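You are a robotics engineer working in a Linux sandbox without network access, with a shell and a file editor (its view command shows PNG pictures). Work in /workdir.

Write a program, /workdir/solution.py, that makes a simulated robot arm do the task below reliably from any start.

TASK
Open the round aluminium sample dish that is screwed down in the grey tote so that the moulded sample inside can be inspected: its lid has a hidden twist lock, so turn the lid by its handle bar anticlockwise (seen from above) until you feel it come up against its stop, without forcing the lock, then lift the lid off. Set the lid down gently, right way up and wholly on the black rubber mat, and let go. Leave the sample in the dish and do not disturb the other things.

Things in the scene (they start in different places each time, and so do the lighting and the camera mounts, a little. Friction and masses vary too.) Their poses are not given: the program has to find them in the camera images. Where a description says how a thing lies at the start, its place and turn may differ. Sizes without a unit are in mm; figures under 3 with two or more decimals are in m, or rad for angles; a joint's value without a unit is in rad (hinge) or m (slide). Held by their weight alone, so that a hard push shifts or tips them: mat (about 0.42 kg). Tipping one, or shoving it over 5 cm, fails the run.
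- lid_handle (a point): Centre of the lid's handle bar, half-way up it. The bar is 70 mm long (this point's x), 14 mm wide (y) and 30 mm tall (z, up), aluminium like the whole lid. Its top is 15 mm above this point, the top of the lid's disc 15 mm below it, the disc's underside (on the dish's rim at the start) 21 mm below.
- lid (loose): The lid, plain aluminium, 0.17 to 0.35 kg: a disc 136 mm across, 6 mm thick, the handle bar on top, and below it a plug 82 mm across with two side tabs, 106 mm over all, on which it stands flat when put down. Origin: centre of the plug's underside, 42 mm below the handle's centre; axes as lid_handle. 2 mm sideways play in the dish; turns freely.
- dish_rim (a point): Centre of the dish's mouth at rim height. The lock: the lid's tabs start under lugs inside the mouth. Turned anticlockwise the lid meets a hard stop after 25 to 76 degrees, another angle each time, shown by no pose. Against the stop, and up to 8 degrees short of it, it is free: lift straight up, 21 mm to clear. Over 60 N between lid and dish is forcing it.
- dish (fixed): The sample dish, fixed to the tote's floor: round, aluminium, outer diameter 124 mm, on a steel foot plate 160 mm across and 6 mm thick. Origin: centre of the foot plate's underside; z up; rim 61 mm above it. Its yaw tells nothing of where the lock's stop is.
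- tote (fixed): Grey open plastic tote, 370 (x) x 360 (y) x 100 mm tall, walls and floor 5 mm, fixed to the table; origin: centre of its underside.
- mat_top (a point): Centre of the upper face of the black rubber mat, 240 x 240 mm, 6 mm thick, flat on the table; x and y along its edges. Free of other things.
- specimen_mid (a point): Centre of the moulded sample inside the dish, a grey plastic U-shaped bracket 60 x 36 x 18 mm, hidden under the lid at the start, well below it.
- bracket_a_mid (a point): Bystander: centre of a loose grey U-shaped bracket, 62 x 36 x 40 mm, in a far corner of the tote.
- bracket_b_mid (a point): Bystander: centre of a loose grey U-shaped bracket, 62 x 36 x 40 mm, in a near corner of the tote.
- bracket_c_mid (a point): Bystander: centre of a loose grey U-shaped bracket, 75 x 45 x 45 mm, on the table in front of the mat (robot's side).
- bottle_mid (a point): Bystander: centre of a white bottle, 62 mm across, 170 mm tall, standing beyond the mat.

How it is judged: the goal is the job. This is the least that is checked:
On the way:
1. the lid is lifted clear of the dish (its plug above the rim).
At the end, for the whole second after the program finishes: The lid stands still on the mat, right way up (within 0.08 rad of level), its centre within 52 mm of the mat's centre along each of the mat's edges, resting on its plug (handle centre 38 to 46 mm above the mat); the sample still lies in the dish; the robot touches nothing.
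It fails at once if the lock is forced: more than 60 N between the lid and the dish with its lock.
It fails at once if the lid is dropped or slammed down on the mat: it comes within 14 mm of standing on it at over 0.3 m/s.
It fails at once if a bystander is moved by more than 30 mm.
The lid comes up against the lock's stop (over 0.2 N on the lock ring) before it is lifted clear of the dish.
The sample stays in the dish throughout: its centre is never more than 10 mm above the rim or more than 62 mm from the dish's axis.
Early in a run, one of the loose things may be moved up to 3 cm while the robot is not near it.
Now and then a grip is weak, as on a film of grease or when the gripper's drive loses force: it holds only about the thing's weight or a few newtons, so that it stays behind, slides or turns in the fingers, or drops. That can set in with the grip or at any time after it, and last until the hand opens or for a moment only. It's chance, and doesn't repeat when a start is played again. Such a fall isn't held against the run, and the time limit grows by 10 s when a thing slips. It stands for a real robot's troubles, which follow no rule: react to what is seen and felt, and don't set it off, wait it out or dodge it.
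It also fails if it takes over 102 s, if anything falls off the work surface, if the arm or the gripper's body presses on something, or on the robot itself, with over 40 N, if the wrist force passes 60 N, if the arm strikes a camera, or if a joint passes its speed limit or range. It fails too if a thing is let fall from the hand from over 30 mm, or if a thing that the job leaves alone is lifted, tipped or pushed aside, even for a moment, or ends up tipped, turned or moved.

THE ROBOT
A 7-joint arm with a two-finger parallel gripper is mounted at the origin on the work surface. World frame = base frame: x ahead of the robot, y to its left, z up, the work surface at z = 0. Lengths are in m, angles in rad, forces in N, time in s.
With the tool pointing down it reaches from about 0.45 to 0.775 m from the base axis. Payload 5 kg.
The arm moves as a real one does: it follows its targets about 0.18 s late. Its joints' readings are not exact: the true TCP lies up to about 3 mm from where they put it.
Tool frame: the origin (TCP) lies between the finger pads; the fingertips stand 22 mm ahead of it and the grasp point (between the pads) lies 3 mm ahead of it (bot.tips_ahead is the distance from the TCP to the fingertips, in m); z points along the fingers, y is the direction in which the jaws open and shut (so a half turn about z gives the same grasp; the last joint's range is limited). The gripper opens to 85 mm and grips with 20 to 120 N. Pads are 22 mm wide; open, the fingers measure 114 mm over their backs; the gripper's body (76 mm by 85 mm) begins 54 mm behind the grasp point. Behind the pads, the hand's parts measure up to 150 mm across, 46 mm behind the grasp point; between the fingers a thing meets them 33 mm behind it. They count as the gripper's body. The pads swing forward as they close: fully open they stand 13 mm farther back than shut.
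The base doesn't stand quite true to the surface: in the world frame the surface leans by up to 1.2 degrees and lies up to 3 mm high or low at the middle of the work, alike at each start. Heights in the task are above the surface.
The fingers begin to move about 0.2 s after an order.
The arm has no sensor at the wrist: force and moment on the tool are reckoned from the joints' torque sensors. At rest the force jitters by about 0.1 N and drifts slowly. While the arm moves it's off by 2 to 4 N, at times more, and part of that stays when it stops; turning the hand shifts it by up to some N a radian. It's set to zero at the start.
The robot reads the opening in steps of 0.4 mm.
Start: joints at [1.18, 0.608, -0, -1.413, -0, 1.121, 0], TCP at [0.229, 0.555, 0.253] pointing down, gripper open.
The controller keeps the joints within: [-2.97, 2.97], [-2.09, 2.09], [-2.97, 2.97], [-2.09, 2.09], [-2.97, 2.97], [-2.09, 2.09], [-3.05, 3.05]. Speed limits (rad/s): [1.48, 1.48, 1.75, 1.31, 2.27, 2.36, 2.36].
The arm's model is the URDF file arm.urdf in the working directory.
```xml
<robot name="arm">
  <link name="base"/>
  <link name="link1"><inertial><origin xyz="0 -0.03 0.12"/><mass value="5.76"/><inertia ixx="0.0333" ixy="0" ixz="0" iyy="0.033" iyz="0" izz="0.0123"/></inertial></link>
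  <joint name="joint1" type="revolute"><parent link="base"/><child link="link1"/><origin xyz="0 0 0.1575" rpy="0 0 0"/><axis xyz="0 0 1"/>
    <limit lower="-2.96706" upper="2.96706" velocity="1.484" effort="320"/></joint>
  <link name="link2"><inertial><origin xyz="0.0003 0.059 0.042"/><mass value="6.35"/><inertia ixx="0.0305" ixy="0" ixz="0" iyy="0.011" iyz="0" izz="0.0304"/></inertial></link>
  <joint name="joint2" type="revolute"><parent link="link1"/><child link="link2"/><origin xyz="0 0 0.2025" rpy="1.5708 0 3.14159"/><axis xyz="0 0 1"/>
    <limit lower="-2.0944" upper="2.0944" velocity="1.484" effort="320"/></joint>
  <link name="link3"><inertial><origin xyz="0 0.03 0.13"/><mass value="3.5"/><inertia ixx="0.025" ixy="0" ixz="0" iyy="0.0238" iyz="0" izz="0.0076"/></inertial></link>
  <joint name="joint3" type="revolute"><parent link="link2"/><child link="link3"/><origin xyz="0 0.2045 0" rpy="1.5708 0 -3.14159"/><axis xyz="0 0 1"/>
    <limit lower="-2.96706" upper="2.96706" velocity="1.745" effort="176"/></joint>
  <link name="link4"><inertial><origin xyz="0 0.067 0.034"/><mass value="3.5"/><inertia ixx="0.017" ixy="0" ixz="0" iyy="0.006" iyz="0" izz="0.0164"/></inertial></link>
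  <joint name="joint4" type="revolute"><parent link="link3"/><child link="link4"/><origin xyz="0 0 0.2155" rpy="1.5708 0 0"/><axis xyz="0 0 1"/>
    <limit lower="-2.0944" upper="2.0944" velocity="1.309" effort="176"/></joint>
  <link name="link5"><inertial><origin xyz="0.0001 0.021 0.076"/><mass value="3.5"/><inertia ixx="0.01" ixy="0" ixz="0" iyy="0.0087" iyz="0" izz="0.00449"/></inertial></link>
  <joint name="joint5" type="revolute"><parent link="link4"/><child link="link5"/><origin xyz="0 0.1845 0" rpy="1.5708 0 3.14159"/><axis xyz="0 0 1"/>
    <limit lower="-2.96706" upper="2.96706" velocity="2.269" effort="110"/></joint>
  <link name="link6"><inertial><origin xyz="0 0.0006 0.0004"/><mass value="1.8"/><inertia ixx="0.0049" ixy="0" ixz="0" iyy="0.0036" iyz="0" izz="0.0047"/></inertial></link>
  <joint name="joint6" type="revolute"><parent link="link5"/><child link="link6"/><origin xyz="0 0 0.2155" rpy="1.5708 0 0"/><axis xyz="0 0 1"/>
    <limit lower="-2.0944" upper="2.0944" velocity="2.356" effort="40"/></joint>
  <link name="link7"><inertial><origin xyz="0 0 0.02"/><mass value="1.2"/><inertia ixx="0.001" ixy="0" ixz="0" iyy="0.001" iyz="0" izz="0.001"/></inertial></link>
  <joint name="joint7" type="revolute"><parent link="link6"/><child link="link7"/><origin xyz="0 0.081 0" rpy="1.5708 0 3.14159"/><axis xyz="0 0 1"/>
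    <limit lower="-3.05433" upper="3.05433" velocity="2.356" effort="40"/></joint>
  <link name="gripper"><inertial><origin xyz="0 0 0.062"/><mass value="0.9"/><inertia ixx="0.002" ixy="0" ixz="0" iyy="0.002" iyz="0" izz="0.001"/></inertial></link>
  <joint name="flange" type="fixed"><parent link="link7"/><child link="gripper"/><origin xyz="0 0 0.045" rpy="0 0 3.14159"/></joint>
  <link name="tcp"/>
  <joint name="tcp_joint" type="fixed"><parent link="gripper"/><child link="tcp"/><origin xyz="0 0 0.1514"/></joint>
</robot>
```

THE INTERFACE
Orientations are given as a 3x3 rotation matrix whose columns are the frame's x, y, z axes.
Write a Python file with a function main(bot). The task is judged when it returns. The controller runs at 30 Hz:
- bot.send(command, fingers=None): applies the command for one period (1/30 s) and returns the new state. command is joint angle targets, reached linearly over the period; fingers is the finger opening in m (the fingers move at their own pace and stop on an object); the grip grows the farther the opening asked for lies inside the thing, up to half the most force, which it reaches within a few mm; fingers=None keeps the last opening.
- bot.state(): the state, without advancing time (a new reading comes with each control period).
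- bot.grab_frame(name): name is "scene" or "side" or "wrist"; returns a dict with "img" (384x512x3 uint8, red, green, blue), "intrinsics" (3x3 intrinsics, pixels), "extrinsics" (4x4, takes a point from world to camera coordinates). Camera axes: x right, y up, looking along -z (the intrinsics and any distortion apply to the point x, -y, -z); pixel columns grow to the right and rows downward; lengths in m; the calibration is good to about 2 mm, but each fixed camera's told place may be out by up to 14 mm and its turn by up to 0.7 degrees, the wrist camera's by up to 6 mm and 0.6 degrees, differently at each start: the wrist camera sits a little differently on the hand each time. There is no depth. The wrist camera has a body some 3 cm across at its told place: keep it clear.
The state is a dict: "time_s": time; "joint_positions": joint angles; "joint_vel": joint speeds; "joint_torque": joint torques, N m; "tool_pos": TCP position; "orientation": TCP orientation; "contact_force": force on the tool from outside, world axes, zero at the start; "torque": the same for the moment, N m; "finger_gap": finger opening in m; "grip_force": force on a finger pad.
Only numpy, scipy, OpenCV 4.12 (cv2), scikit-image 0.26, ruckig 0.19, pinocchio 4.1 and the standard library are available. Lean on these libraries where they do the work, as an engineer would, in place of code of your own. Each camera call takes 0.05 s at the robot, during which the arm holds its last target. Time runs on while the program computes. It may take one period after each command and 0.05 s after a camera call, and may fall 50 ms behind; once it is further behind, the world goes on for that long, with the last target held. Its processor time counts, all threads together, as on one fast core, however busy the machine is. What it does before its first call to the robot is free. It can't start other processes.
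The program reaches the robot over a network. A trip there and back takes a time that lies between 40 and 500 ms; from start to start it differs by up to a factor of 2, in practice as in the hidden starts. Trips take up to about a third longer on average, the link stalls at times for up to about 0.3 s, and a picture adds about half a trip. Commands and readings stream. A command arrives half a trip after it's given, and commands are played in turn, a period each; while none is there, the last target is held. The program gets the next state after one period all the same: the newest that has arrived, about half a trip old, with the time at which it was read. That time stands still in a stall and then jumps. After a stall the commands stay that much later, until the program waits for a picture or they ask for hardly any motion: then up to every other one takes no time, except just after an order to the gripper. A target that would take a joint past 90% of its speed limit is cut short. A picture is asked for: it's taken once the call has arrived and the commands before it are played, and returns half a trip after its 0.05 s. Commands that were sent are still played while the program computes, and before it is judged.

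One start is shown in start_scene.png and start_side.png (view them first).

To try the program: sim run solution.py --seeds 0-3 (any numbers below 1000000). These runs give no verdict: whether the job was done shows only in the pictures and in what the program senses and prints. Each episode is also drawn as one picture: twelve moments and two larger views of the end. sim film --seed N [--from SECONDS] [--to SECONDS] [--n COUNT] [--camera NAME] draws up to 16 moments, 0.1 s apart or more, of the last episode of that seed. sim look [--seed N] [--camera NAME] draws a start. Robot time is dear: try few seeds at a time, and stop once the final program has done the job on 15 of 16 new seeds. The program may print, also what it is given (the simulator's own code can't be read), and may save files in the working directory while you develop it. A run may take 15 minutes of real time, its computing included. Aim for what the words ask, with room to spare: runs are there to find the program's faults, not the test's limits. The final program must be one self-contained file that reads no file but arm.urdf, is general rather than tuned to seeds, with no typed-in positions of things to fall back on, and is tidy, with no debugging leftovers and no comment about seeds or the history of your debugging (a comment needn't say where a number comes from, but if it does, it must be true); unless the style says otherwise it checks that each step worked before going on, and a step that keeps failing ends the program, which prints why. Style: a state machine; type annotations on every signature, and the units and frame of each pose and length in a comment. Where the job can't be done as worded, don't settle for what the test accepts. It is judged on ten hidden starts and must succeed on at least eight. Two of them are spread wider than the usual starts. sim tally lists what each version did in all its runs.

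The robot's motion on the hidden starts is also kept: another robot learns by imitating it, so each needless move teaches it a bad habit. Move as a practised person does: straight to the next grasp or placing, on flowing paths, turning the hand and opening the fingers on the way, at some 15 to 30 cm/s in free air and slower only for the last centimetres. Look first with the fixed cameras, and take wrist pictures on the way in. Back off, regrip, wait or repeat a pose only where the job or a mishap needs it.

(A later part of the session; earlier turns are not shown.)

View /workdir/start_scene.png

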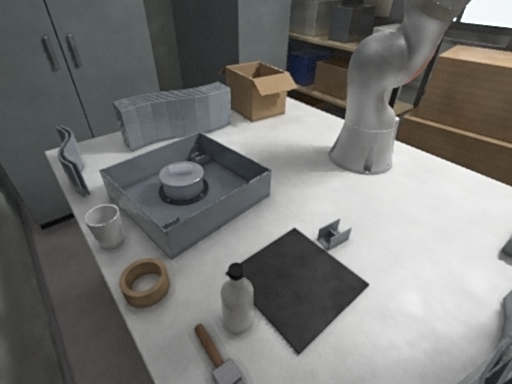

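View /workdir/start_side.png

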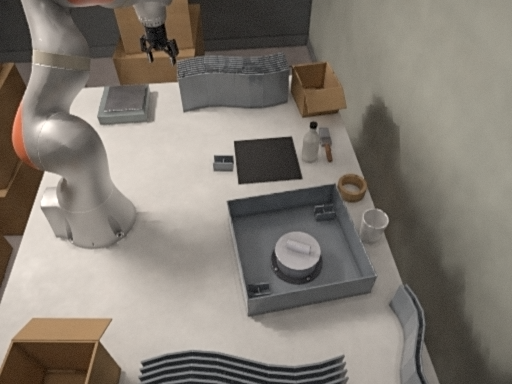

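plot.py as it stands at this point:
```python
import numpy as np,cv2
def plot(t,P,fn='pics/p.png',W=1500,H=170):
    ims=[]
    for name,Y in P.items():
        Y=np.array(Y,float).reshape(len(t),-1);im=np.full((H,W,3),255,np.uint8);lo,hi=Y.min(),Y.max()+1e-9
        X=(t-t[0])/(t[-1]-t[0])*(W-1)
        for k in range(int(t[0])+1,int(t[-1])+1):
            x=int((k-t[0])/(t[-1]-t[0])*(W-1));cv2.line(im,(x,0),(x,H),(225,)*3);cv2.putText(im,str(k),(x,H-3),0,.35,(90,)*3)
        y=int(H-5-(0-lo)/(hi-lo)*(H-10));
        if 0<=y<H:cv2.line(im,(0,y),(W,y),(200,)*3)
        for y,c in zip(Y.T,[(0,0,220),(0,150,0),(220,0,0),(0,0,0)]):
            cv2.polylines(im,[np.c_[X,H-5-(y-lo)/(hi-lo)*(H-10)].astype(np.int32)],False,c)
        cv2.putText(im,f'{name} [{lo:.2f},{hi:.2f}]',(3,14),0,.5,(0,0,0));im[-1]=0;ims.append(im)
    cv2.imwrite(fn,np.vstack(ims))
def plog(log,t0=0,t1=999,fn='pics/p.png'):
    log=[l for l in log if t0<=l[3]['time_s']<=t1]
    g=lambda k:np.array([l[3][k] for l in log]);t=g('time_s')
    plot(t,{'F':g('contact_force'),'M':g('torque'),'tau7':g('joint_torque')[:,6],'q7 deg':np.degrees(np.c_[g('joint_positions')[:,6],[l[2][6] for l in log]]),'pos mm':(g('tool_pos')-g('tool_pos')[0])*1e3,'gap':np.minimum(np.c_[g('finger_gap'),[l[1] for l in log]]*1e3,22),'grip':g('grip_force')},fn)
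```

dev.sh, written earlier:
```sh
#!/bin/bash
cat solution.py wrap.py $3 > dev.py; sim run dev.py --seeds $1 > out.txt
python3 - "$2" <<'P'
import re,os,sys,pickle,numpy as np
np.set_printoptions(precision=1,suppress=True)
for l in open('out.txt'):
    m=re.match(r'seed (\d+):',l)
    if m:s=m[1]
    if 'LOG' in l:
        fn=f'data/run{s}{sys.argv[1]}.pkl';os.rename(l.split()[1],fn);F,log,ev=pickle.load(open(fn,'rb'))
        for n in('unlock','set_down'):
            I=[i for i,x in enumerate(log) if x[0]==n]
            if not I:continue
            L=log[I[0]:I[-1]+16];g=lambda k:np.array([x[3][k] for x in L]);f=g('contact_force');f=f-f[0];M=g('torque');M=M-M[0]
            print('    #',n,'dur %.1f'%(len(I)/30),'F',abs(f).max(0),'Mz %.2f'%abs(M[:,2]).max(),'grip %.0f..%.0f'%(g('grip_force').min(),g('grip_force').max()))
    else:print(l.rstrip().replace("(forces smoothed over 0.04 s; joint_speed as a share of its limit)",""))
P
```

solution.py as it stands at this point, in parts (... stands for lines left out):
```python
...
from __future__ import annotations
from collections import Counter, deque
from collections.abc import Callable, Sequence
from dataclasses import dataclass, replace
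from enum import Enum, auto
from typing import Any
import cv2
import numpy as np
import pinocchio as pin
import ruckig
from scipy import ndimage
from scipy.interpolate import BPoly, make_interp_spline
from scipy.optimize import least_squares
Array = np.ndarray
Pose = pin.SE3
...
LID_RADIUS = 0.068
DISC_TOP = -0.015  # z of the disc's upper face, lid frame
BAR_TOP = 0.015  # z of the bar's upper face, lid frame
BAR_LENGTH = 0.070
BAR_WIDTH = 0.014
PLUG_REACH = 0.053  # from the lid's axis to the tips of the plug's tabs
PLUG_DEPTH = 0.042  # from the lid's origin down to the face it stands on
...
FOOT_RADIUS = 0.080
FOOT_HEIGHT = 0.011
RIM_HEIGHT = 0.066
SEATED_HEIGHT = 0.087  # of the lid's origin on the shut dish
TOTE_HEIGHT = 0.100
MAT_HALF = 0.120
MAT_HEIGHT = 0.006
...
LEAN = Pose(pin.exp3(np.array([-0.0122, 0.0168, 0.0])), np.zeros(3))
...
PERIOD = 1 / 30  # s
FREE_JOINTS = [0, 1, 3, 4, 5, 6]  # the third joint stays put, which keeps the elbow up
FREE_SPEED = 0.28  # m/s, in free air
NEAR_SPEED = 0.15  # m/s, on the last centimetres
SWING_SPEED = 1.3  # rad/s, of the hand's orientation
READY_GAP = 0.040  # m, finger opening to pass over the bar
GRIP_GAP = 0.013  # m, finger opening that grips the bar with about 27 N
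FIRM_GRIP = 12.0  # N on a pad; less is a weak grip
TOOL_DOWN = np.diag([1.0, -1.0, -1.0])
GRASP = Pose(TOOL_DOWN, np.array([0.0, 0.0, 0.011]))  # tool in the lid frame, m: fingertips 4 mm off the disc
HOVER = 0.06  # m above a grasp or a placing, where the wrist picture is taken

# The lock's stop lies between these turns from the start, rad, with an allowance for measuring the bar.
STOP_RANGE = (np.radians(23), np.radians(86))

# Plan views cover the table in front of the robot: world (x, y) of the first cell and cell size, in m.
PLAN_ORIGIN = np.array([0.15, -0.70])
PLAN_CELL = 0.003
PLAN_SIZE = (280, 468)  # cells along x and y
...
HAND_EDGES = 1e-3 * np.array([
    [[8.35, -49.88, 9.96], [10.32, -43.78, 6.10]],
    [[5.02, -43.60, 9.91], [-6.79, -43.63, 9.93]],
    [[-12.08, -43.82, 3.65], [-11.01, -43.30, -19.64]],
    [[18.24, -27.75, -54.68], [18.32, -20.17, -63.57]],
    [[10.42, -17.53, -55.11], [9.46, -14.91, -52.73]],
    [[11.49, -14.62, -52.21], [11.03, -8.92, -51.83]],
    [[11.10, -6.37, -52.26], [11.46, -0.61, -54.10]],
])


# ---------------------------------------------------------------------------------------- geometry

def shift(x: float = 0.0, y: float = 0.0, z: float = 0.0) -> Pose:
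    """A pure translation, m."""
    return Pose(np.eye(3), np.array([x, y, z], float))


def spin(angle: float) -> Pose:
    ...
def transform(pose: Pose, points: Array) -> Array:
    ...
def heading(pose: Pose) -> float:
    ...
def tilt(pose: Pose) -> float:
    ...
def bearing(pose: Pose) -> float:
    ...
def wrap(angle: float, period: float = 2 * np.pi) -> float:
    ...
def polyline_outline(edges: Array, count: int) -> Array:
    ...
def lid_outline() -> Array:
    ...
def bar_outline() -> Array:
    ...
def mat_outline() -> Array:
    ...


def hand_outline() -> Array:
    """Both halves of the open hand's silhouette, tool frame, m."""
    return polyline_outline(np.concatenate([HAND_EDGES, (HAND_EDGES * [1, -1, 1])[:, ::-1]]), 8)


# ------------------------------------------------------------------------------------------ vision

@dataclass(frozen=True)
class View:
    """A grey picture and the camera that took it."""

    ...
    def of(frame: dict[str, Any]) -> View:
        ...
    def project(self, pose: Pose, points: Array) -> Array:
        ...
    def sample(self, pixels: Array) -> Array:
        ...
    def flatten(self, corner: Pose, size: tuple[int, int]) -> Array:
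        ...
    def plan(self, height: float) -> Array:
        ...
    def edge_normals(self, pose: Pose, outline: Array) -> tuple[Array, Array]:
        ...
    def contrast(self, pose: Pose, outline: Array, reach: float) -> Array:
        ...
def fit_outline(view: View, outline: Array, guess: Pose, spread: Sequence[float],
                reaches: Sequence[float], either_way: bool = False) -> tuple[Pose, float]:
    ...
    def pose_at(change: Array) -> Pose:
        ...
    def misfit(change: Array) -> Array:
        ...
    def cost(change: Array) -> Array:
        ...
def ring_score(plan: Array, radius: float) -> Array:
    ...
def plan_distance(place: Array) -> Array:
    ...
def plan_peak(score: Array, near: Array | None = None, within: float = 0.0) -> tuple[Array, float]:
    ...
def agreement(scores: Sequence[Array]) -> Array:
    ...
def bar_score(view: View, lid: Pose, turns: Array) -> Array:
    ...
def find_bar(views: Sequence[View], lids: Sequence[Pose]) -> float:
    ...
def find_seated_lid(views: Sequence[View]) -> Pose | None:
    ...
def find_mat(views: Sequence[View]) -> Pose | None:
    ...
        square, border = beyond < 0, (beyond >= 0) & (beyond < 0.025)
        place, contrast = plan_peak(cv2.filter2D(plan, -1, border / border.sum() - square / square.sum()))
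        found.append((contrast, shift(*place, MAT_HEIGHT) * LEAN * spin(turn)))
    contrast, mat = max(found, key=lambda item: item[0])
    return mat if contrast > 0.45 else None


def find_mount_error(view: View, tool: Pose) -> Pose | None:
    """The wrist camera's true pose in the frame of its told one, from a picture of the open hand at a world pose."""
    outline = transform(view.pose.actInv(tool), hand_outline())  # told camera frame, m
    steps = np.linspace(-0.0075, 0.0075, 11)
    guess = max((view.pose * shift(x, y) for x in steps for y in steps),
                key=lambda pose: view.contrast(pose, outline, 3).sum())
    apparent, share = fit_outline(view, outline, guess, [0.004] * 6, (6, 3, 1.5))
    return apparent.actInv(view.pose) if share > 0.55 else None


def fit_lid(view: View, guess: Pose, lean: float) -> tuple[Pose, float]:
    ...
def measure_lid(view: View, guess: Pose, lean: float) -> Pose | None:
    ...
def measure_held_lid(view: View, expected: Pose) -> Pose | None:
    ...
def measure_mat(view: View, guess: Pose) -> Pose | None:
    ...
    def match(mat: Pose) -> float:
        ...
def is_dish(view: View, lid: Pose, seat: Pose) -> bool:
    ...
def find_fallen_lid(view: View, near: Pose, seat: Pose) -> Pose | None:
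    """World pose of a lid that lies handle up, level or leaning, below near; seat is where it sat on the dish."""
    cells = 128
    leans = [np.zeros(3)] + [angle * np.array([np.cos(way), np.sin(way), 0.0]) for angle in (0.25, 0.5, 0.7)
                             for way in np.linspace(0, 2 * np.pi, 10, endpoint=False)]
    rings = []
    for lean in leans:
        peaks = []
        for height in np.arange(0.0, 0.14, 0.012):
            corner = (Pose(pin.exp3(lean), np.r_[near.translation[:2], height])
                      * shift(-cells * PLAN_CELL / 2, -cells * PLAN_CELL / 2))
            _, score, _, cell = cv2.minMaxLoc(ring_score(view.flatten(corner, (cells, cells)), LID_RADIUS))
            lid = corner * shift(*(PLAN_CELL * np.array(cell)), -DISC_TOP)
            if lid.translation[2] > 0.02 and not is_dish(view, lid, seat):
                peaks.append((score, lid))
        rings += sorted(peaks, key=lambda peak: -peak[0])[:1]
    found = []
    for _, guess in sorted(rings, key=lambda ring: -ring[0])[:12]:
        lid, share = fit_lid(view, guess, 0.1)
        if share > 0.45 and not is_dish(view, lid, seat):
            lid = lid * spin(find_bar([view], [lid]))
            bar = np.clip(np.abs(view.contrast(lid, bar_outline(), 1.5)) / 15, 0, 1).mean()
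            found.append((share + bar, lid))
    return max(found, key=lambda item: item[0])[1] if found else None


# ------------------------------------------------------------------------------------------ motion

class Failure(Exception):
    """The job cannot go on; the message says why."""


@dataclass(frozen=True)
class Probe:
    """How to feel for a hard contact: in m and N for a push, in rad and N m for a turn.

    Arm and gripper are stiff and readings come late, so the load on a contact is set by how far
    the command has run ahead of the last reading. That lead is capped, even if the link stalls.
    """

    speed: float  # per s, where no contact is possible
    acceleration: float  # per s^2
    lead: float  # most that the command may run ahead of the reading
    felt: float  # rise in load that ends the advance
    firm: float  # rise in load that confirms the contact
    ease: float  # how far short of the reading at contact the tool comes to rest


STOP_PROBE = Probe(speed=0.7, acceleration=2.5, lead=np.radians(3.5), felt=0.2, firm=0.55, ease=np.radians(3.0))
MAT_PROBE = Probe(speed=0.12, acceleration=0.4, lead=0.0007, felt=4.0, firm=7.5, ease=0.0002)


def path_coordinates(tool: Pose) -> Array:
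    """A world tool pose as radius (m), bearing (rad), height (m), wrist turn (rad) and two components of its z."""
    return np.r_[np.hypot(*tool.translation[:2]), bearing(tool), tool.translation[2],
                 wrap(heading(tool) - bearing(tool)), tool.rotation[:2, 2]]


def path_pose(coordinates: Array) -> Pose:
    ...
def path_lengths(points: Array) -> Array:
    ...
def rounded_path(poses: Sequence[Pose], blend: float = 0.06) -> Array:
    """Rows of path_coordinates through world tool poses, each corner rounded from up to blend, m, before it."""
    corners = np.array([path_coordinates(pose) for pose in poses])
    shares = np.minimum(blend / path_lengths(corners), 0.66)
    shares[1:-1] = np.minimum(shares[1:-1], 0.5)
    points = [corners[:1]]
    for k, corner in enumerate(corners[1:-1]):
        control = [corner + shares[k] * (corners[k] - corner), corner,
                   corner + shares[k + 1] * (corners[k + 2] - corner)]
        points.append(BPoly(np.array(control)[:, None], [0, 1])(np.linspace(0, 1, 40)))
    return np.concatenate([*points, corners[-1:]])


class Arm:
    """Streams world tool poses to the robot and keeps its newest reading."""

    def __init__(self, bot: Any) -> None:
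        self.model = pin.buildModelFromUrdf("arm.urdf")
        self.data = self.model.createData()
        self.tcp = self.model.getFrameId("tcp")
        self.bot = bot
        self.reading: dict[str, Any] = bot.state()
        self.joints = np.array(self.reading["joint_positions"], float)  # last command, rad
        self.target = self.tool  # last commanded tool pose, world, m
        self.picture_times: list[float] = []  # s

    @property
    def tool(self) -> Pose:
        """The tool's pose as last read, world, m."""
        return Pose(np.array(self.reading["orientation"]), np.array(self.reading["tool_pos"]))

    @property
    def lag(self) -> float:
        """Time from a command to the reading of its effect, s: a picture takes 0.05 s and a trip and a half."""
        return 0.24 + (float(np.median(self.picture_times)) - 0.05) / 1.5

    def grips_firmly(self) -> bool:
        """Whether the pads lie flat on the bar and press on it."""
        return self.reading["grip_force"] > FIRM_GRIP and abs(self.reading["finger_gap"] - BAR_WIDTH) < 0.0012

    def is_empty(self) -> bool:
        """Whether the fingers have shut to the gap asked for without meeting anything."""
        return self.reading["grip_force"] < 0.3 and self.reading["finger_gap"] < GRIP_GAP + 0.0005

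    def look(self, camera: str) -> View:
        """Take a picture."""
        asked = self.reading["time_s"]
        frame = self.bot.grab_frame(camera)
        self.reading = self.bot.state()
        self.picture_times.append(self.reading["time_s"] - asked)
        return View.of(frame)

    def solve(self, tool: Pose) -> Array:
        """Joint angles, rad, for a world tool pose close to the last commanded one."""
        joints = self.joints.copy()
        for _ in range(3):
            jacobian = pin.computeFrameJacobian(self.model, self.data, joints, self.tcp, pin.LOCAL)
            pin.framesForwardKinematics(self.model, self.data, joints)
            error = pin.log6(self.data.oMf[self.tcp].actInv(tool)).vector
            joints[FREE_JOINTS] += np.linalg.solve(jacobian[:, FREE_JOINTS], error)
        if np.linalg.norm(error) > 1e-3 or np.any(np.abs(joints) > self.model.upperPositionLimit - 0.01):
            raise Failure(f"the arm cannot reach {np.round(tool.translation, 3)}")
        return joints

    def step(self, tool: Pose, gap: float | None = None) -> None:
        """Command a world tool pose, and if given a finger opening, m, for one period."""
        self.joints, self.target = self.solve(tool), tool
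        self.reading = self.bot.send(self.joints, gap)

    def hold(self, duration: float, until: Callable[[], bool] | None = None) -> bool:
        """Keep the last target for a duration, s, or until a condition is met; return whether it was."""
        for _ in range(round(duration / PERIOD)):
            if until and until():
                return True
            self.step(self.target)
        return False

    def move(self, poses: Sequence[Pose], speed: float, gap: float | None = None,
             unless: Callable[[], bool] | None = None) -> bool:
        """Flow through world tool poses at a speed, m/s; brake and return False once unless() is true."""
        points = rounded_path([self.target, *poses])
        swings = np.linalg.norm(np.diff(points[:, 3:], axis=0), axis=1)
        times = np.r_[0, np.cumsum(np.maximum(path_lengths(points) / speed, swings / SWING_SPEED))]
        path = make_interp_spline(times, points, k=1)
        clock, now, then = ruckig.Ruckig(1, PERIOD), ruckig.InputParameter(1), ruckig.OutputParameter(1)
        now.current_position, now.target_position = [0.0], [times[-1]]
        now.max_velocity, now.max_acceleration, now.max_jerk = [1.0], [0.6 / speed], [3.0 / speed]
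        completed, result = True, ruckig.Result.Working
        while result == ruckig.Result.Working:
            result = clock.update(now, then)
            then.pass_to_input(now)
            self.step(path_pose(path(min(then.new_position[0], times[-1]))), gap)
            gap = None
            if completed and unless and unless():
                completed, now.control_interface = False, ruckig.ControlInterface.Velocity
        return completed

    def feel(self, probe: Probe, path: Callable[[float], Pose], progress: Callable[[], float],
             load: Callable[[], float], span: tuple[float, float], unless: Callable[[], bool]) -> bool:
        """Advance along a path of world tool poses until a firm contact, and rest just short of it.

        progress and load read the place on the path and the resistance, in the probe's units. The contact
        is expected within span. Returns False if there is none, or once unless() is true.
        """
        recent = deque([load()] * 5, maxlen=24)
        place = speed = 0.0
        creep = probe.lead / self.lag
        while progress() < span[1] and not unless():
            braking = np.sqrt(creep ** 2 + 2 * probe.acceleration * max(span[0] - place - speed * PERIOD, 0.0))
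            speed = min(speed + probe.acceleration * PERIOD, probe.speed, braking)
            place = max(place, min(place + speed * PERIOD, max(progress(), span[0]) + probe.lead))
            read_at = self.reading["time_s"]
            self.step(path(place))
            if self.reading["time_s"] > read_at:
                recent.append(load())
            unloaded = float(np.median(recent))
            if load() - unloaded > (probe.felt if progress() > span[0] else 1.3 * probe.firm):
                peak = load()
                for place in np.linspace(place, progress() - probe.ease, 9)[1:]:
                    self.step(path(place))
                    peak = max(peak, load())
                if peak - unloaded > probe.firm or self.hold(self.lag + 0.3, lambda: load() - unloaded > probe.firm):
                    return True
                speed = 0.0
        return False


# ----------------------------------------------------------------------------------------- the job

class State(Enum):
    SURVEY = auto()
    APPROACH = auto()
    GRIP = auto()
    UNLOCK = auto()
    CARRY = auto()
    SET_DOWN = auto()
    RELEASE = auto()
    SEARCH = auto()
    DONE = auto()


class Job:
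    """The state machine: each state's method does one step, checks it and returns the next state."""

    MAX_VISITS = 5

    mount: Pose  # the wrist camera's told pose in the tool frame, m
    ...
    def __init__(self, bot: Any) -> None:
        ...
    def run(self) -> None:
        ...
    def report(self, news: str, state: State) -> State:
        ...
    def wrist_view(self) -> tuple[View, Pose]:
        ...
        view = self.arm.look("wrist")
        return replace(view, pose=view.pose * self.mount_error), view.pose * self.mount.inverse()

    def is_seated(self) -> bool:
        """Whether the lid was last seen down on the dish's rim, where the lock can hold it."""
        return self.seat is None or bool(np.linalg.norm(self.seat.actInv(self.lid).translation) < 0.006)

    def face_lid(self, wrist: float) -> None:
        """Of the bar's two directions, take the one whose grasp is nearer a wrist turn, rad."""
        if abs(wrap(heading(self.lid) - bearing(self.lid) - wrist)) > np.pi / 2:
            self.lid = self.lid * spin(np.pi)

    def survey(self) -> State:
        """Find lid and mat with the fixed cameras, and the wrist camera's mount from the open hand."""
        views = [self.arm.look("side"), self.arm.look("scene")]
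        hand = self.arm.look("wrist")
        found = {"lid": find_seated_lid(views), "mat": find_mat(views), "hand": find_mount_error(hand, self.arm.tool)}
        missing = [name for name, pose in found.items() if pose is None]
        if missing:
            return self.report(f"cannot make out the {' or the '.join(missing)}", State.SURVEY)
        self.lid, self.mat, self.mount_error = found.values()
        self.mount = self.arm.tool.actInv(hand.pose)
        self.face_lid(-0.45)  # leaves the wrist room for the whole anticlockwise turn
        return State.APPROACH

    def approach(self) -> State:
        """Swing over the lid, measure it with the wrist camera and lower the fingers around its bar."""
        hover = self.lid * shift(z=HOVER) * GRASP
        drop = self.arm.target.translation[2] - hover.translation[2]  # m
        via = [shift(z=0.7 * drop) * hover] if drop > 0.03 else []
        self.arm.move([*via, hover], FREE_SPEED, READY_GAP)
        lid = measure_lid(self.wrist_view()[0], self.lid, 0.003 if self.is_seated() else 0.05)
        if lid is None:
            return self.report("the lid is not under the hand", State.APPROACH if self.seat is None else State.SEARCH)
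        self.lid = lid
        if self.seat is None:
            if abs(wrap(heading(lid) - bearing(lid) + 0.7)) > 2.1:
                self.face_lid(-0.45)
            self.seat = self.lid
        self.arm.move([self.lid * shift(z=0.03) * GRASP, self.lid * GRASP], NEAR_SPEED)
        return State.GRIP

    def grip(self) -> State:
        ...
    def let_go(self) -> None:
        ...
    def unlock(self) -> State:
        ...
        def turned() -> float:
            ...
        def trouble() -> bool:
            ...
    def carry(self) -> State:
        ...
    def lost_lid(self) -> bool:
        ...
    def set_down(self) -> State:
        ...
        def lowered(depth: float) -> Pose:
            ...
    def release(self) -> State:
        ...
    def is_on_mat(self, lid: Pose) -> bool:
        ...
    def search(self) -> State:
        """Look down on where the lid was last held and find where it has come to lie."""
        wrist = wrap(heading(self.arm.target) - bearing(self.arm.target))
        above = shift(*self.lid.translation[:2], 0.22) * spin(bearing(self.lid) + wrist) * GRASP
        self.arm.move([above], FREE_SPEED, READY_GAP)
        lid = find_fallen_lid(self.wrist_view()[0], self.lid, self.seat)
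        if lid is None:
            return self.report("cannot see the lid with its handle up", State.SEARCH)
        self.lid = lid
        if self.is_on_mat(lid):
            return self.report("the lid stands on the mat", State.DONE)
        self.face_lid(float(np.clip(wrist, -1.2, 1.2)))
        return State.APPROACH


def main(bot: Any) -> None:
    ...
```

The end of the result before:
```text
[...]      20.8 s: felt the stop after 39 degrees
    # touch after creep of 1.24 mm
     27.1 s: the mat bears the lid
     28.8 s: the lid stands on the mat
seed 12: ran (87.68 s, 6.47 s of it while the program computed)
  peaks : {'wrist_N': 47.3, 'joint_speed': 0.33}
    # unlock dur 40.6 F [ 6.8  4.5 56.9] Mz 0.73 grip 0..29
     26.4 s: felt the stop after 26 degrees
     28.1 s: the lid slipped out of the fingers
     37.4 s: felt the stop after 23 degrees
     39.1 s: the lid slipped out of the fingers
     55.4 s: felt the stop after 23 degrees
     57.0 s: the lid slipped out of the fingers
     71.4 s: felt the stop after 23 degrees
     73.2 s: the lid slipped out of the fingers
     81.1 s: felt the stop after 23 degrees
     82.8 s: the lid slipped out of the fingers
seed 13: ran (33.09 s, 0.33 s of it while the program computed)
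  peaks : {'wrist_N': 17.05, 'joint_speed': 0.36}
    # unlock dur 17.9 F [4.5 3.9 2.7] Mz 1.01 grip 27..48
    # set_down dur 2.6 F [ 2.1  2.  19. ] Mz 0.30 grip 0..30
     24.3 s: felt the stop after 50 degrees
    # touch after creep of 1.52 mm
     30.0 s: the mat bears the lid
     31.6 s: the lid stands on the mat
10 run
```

```bash
cd /workdir; python3 -c "
from plot import *;import pickle
for s,a,b,n in((5,5,20,'p'),(11,7,28,'q'),(13,6,26,'r')):
  F,log,ev=pickle.load(open(f'data/run{s}.pkl','rb'));log=[l for l in log if a<l[3]['time_s']<b]
  g=lambda k:np.array([l[3][k] for l in log]);t=g('time_s')
  plot(t,{'F':g('contact_force').clip(-15,15),'Mxy':g('torque')[:,:2].clip(-2,2),'Mz':g('torque')[:,2],'tau7':g('joint_torque')[:,6],'q7':np.degrees(np.c_[g('joint_positions')[:,6],[l[2][6] for l in log]]),'grip':g('grip_force'),'gap':g('finger_gap').clip(0,.017)*1e3},f'pics/{n}.png',H=140)
"
```

View /workdir/pics/p.png

View /workdir/pics/q.png

View /workdir/pics/r.png

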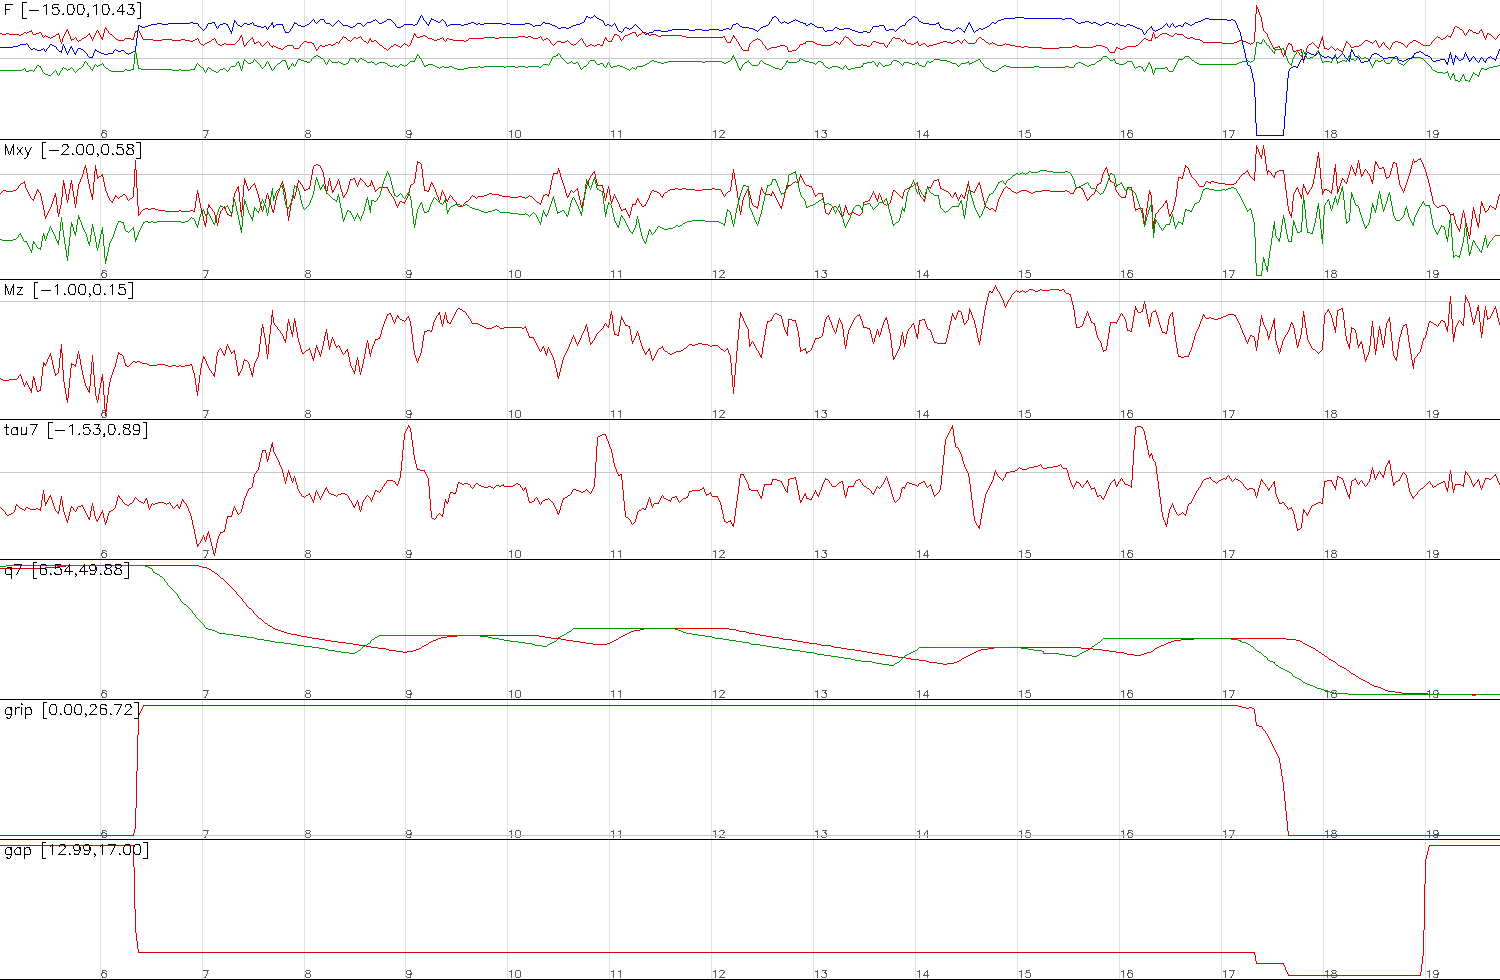

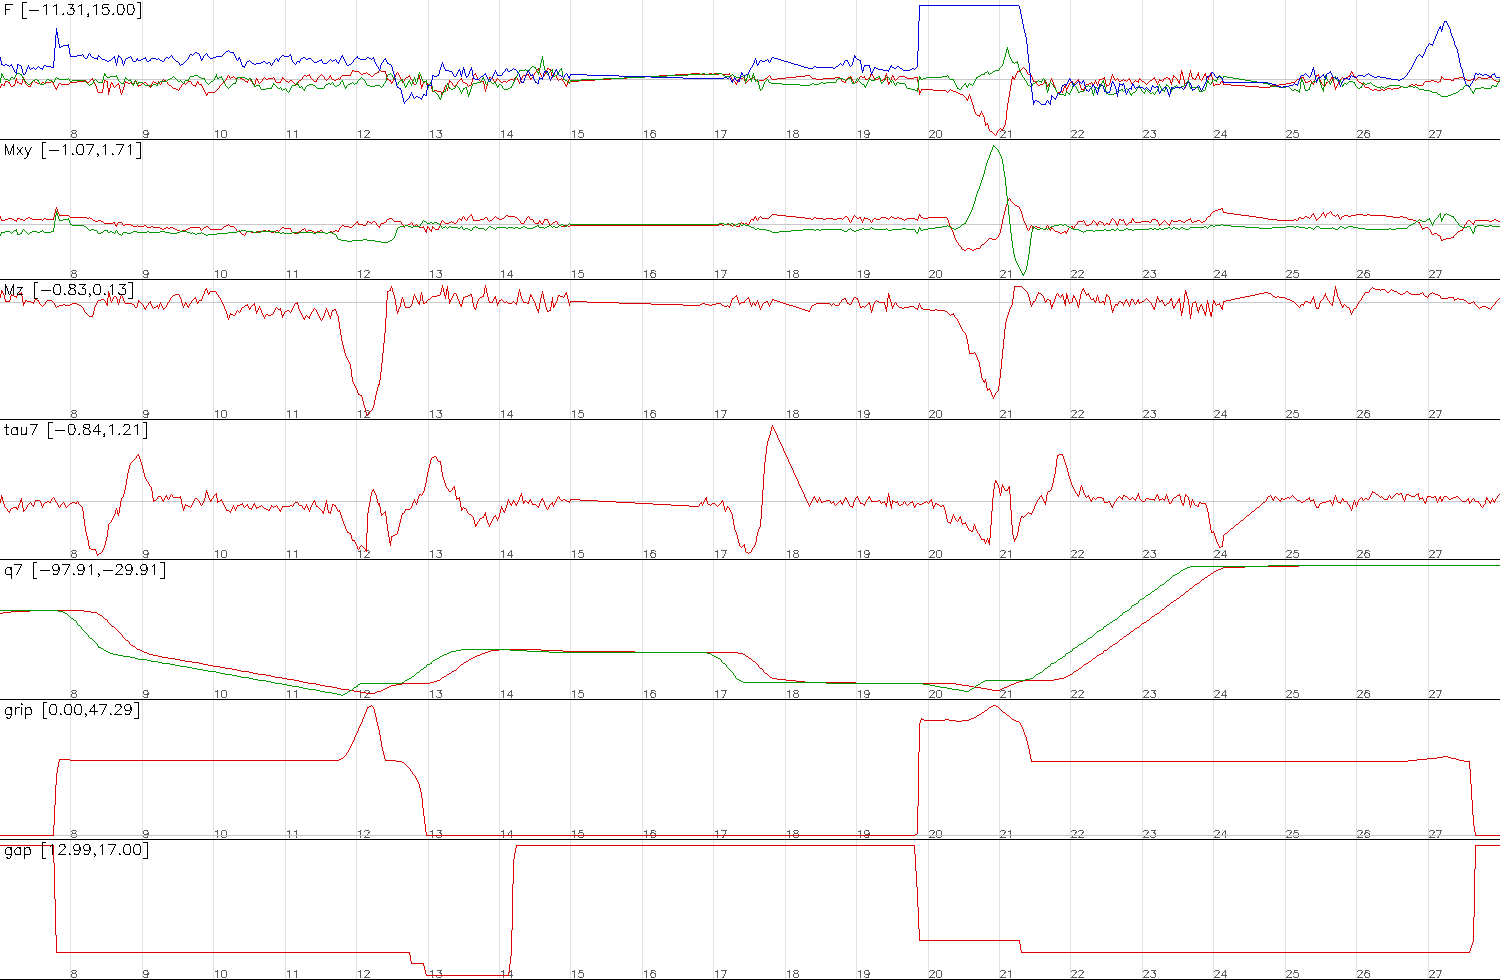

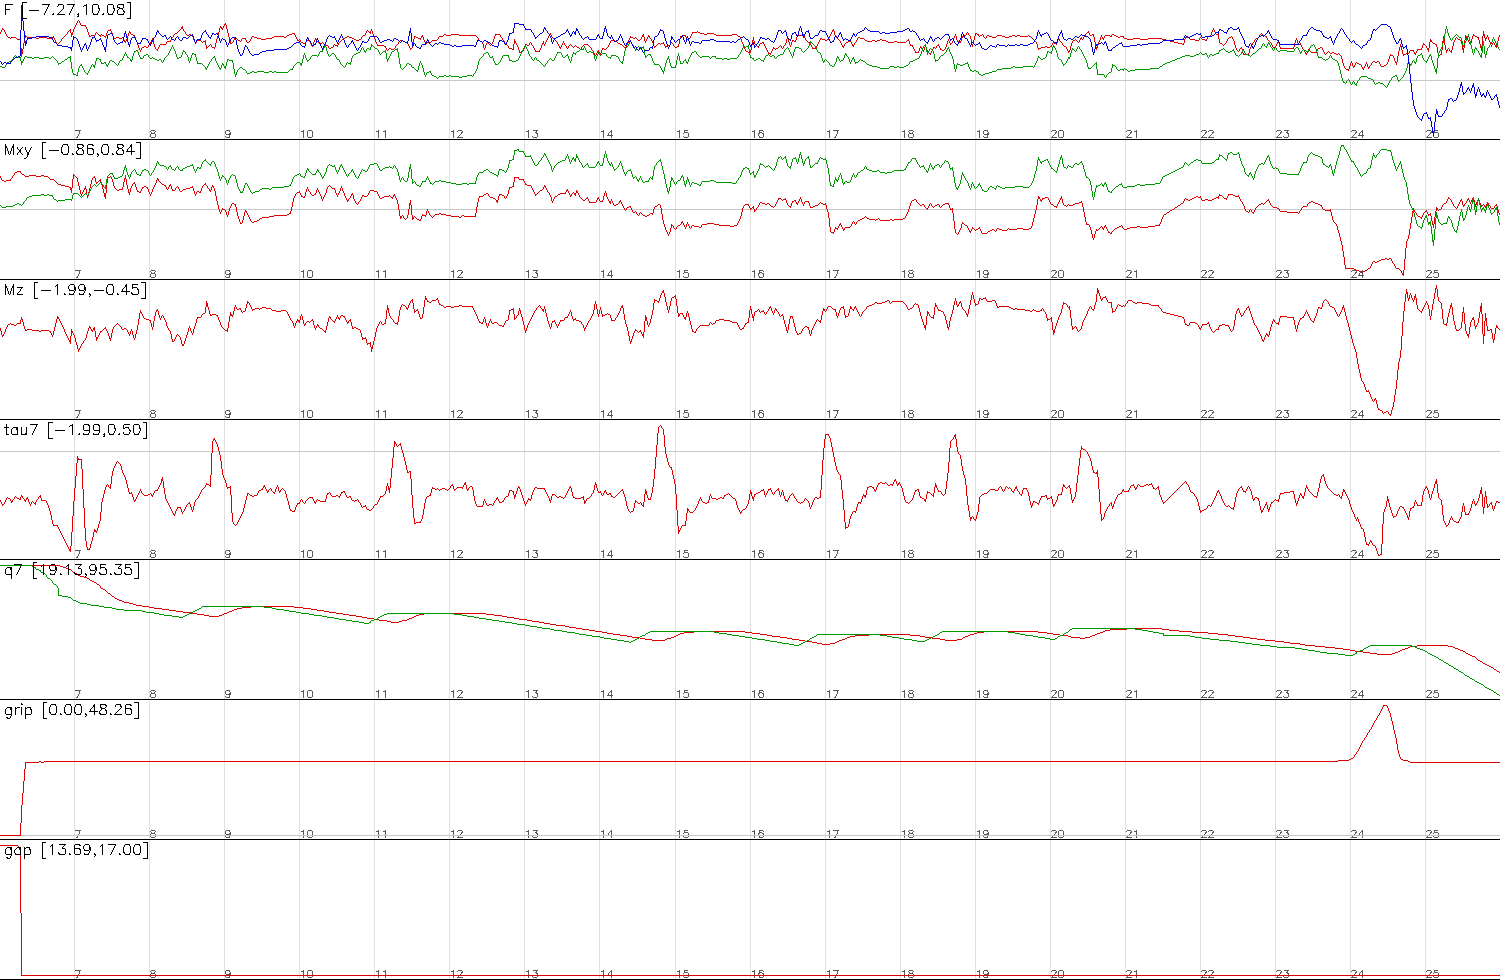

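```bash
cd /workdir; cat > t6.py <<'E'
from solution import *; import pickle,sys
np.set_printoptions(precision=1,suppress=True,linewidth=170)
def d(p): return None if p is None else np.r_[p.translation*1e3,np.degrees(p.rotation[:2,2]),np.degrees(wrap(heading(p),np.pi))]
for s in sys.argv[1:]:
    F,log,ev=pickle.load(open(f'data/run{s}.pkl','rb'));E=[(n,{k:Pose(v) for k,v in x.items()}) for n,t,x in ev]
    for n,f,st,state in F:
        if state=='set_down':
            P=[x for n,x in E if n=='set_down'][-1];v=View.of(f);tool=v.pose*P['mount'].inverse();v=replace(v,pose=v.pose*P['mount_error']);e=tool*GRASP.inverse()
            m=measure_mat(v,P['mat']);l=measure_held_lid(v,e)
            print(s,'mat-pred',m and d(P['mat'].actInv(m)),'%.2f'%fit_outline(v,mat_outline(),m,[1e-4]*6,(2,))[1],'held',l and d(e.actInv(l)),'%.2f'%fit_lid(v,e,.003)[1])
    if sum(n=='grip' for n,x in E)>1:
        for n,x in E[2:]:
            if n in('approach','grip'):print('   ',s,n,d(x['seat'].actInv(x['lid'])))
E
python3 t6.py 0 1 2 3 4 5 6 7 8 9 11 12 13
```

```text
0 mat-pred [ 6.4  6.2 -1.   0.1  0.1  3.1] 0.69 held [ 0.1  0.2 -0.1  0.1  0.3 -0. ] 0.63
1 mat-pred [-6.6 11.1  3.2 -0.1 -0.  -1.2] 0.71 held [ 0.4  0.1  1.2 -0.4  0.   0. ] 0.73
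2 mat-pred [-11.6  -9.6   2.8  -0.1  -0.1  -1.3] 0.76 held [ 0.7  0.2  1.4  0.3  0.  -0. ] 0.71
3 mat-pred [-8.4  2.1 -0.7  0.   0.   0.2] 0.66 held [ 0.7  0.   1.3  0.3 -0.1  0. ] 0.74
4 mat-pred [ 7.6  3.  -0.6  0.   0.2  0.5] 0.61 held [ 0.7 -0.2 -0.1  0.1 -0.2  0. ] 0.67
    5 grip [0. 0. 0. 0. 0. 0.]
    5 approach [-0.7 -0.7  0.9 -2.1 -0.2 24.2]
    5 grip [-0.6 -0.4  0.9 -1.9 -0.3 23.7]
    5 approach [-0.8 -1.   1.  -2.1 -0.5 20.2]
    5 grip [-0.6 -0.8  1.  -1.9 -0.5 19.5]
    5 approach [-0.6 -1.1  0.3 -2.2  0.1 36.3]
    5 grip [-0.5 -0.8  0.3 -2.1  0.1 36. ]
    5 approach [-0.6 -1.1  0.1 -2.2  0.3 38. ]
    5 grip [-0.4 -0.8  0.1 -2.   0.3 37.5]
    6 grip [0. 0. 0. 0. 0. 0.]
    6 approach [-0.4 -0.4 -0.3 -0.5 -0.1 21.7]
    6 grip [-0.4 -0.2  0.1 -0.5  0.  21.7]
    6 approach [-0.4 -0.2  0.1 -0.5  0.  20. ]
    6 grip [-0.5  0.2  0.1 -0.6  0.1 20.5]
    6 approach [-0.4 -0.2 -0.2 -0.6 -0.2 20. ]
    6 grip [-0.5  0.1  0.2 -0.7 -0.  20. ]
    6 approach [-0.5 -0.1 -0.1 -0.7 -0.1 26.1]
    6 grip [-0.6  0.1  0.1 -0.7  0.1 26.3]
7 mat-pred [ 6.9 -5.1 -0.6  0.  -0.  -0.6] 0.72 held [ 0.3 -0.1  1.1  0.2 -0.   0. ] 0.69
8 mat-pred [-15.1   2.6   0.5   0.   -0.    3.2] 0.64 held [-0.1 -0.1  1.2  0.   0.1 -0. ] 0.69
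9 mat-pred [ 5.5 -8.8  3.4 -0.  -0.   0.6] 0.65 held [ 0.2  0.   1.2 -0.3 -0.2 -0. ] 0.70
11 mat-pred [-1.8  4.9  3.6  0.1  0.3 -0.1] 0.71 held [ 0.5 -0.5  1.4  0.1  0.3 -0. ] 0.68
    11 grip [0. 0. 0. 0. 0. 0.]
    11 approach [ 0.7 -0.8  0.4  1.7 -2.4 37.3]
    11 grip [ 1.2 -0.9  0.3  1.4 -2.3 37.6]
    12 grip [0. 0. 0. 0. 0. 0.]
    12 approach [ 0.1 -0.6  0.2  0.6 -0.6 23.8]
    12 grip [ 0.3 -0.7 -0.1  0.6 -0.6 24.1]
    12 approach [ 0.3 -1.2  0.3  0.5 -0.7 20.1]
    12 grip [ 0.5 -1.3 -0.1  0.5 -0.7 20.3]
    12 approach [ 0.5 -1.6  0.1  0.5 -0.4 20.5]
    12 grip [ 0.7 -1.7 -0.2  0.5 -0.5 20. ]
    12 approach [ 0.6 -2.1  0.1  0.6 -0.5 20.3]
    12 grip [ 0.8 -2.2 -0.2  0.5 -0.5 20.3]
13 mat-pred [ 8.8 -0.3  3.3 -0.1 -0.1 -2. ] 0.64 held [ 0.5  0.1  1.8 -0.3 -0.1 -0. ] 0.71
```

```bash
cd /workdir; python3 - <<'E'
s=open('solution.py').read()
def cut(s,a,b,new): i=s.index(a);j=s.index(b,i);return s[:i]+new+s[j:]
def rep(a,b):
    global s
    assert a in s,a
    s=s.replace(a,b)
rep("FIRM_GRIP = 12.0","FIRM_GRIP = 19.0")
s=cut(s,"    the command has run ahead","def path_coordinates",'''    the command has run ahead of the last reading. That lead is capped, even if the link stalls.
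    A load is a pair: the reckoned force or moment against the motion, which is noisy, and the
    force on the pads, N, which is steady and rises when the lid is held back.
    """

    speed: float  # per s, where no contact is possible
    acceleration: float  # per s^2
    lead: float  # most that the command may run ahead of the reading
    felt: tuple[float, float]  # a rise of either of these ends the advance
    firm: tuple[float, float]  # the contact is confirmed once the rises, as shares of these, add up to 1
    ease: float  # how far short of the reading at contact the tool comes to rest


STOP_PROBE = Probe(speed=0.7, acceleration=2.5, lead=0.06, felt=(0.7, 1.0), firm=(1.8, 9.0), ease=0.052)
MAT_PROBE = Probe(speed=0.12, acceleration=0.4, lead=0.0007, felt=(7.0, 0.3), firm=(14.0, 0.8), ease=0.0002)


''')
s=cut(s,"    def feel(self","# ----------",'''    def feel(self, probe: Probe, path: Callable[[float], Pose], progress: Callable[[], float],
             resistance: Callable[[], float], span: tuple[float, float], unless: Callable[[], bool]) -> bool:
        """Advance along a path of world tool poses until a firm contact, and rest just short of it.

        progress and resistance read the place on the path and the force or moment against the motion, in the
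        probe's units. The contact is expected within span. Returns False if there is none, or once unless() is true.
        """
        def load() -> Array:
            return np.array([resistance(), self.reading["grip_force"]])

        recent = deque([load()], maxlen=24)
        place = speed = 0.0
        creep = probe.lead / self.lag
        false_alarms = 0
        while progress() < span[1] and false_alarms < 4 and not unless():
            braking = np.sqrt(creep ** 2 + 2 * probe.acceleration * max(span[0] - place - speed * PERIOD, 0.0))
            speed = min(speed + probe.acceleration * PERIOD, probe.speed, braking)
            place = max(place, min(place + speed * PERIOD, max(progress(), span[0]) + probe.lead))
            read_at = self.reading["time_s"]
            self.step(path(place))
            if place < 0.7 * probe.lead:  # no effect can have been read yet, and a new grip is still settling
                recent.extend([load()] * 3)
            elif self.reading["time_s"] > read_at:
                recent.append(load())
            unloaded = np.median(recent, axis=0)
            rise = load() - unloaded
            expected = progress() > span[0] and place > 0.7 * probe.lead
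            if np.any(rise > probe.felt) if expected else rise[0] > 1.5 * probe.felt[0]:
                place, speed = progress() - probe.ease, 0.0
                if self.ease_off(path(place), lambda: np.sum((load() - unloaded) / probe.firm) > 1):
                    return True
                false_alarms += 1
        return False

    def ease_off(self, rest: Pose, confirmed: Callable[[], bool]) -> bool:
        """Draw back to a nearby world tool pose; return whether the readings still on their way confirm a contact."""
        start, firm = self.target, confirmed()
        for share in np.linspace(0, 1, 9)[1:]:
            self.step(Pose.Interpolate(start, rest, share))
            firm = firm or confirmed()
        return firm or self.hold(self.lag + 0.3, confirmed)


''')
s=cut(s,"        self.lid = lid\n        if self.seat is None:","        self.arm.move([self.lid * shift(z=0.03)",'''        self.lid = lid
        if self.seat is None:
            if abs(wrap(heading(lid) - bearing(lid) + 0.7)) > 2.1:
                self.face_lid(START_WRIST)
            self.seat = shift(*lid.translation) * LEAN * spin(heading(self.lid))
        self.settle_lid()
''')
rep("self.face_lid(-0.45)  # leaves the wrist room for the whole anticlockwise turn","self.face_lid(START_WRIST)")
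rep("HOVER = 0.06","START_WRIST = -0.45  # rad, preferred wrist turn at the grasp: leaves room for the whole anticlockwise turn\nHOVER = 0.06")
rep("    def face_lid",'''    def settle_lid(self) -> None:
        """A lid that is down on the rim takes its place and tilt from the dish: only its turn is its own."""
        if self.is_seated():
            self.lid = self.seat * spin(heading(self.seat.actInv(self.lid)))

    def face_lid''')
rep("        self.face_lid(float(np.clip","        self.settle_lid()\n        self.face_lid(float(np.clip")
open('solution.py','w').write(s)
E
./dev.sh 5-6 b | grep -v -e drawn -e printed
cat > inj.py <<'E'
def HOOK(s,g):
    if s.ev[-1][0]=='carry' and sum(e[0]=='carry' for e in s.ev)==1:
        s.k=getattr(s,'k',0)+1
        if s.k==KK:return .0145
        if s.k==KK+7:return .013
    return g
E
for a in "10 10" "12 17" "13 25" "14 33" "15 45" "16 66"; do set -- $a; (cat inj.py; echo KK=$2) > i.py; ./dev.sh $1 i i.py | grep -v -e printed -e ' run$'; done
```

```text
seed 5: ran (29.03 s, 0.33 s of it while the program computed)
  peaks : {'wrist_N': 14.04, 'joint_speed': 0.33}
    # unlock dur 11.9 F [4.5 3.2 4.2] Mz 0.99 grip 26..50
    # set_down dur 3.2 F [ 6.5  2.1 13.7] Mz 0.44 grip 26..28
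     18.3 s: felt the stop after 76 degrees
    # touch after creep of 1.65 mm
     25.6 s: the mat bears the lid
     27.5 s: the lid stands on the mat
seed 6: ran (29.46 s, 0.4 s of it while the program computed)
  peaks : {'wrist_N': 20.49, 'joint_speed': 0.37}
    # unlock dur 11.5 F [5.4 4.3 3. ] Mz 1.72 grip 26..49
    # set_down dur 3.1 F [ 5.7  2.1 22.3] Mz 0.40 grip 26..29
     19.4 s: felt the stop after 76 degrees
    # touch after creep of 1.70 mm
     26.1 s: the mat bears the lid
     27.9 s: the lid stands on the mat
2 run
seed 10: ran (32.35 s, 1.53 s of it while the program computed)
  peaks : {'wrist_N': 18.33, 'joint_speed': 0.34}
    # unlock dur 8.5 F [ 4.   6.1 10.7] Mz 1.63 grip 0..49
    # set_down dur 2.7 F [ 6.4  2.1 20.8] Mz 0.30 grip 0..29
     14.5 s: felt the stop after 65 degrees
     16.2 s: the lid slipped out of the fingers
     23.5 s: felt the stop after 65 degrees
    # touch after creep of 1.72 mm
     29.3 s: the mat bears the lid
     30.9 s: the lid stands on the mat
seed 10 drawn, picture: /workdir/pics/film_40_10.png
seed 12: ran (29.63 s, 1.61 s of it while the program computed)
  peaks : {'wrist_N': 9.84, 'joint_speed': 0.6}
    # unlock dur 4.7 F [3.9 2.8 2.5] Mz 1.54 grip 27..48
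    # set_down dur 2.3 F [ 6.2  1.9 13.4] Mz 0.48 grip 26..28
     11.7 s: felt the stop after 40 degrees
     13.8 s: the lid slipped out of the fingers
    # touch after creep of 0.91 mm
     26.3 s: the mat bears the lid
     28.1 s: the lid stands on the mat
seed 12 drawn, picture: /workdir/pics/film_41_12.png
seed 13: ran (29.56 s, 1.49 s of it while the program computed)
  peaks : {'wrist_N': 17.16, 'joint_speed': 0.59}
    # unlock dur 6.0 F [4.2 4.8 5.8] Mz 1.30 grip 27..49
    # set_down dur 2.4 F [ 4.7  4.4 20.9] Mz 0.32 grip 0..29
     12.3 s: felt the stop after 50 degrees
     14.6 s: the lid slipped out of the fingers
    # touch after creep of 1.30 mm
     26.4 s: the mat bears the lid
     28.1 s: the lid stands on the mat
seed 13 drawn, picture: /workdir/pics/film_42_13.png
seed 14: ran (8.08 s, 0.26 s of it while the program computed)
  peaks : {'wrist_N': 2.34, 'joint_speed': 0.28}
      4.8 s: the lid is not under the hand
      5.2 s: the lid is not under the hand
      5.7 s: the lid is not under the hand
      6.1 s: the lid is not under the hand
      6.6 s: the lid is not under the hand
seed 14 drawn, picture: /workdir/pics/film_43_14.png
seed 15: ran (39.41 s, 2.75 s of it while the program computed)
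  peaks : {'wrist_N': 19.46, 'joint_speed': 0.6}
    # unlock dur 9.6 F [3.2 3.4 4.3] Mz 1.13 grip 27..50
    # set_down dur 1.8 F [ 8.9  4.6 20. ] Mz 0.32 grip 26..29
     17.7 s: felt the stop after 75 degrees
     20.6 s: the lid slipped out of the fingers
     25.6 s: the lid is not under the hand
    # touch after creep of 0.14 mm
     36.2 s: the mat bears the lid
     37.9 s: the lid stands on the mat
seed 15 drawn, picture: /workdir/pics/film_44_15.png
seed 16: ran (20.07 s, 1.39 s of it while the program computed)
  peaks : {'wrist_N': 5.68, 'joint_speed': 0.51}
    # unlock dur 7.1 F [4.  3.6 7.1] Mz 1.35 grip 26..49
     12.7 s: felt the stop after 62 degrees
     15.9 s: the lid slipped out of the fingers
     17.4 s: the lid stands on the mat
seed 16 drawn, picture: /workdir/pics/film_45_16.png
```

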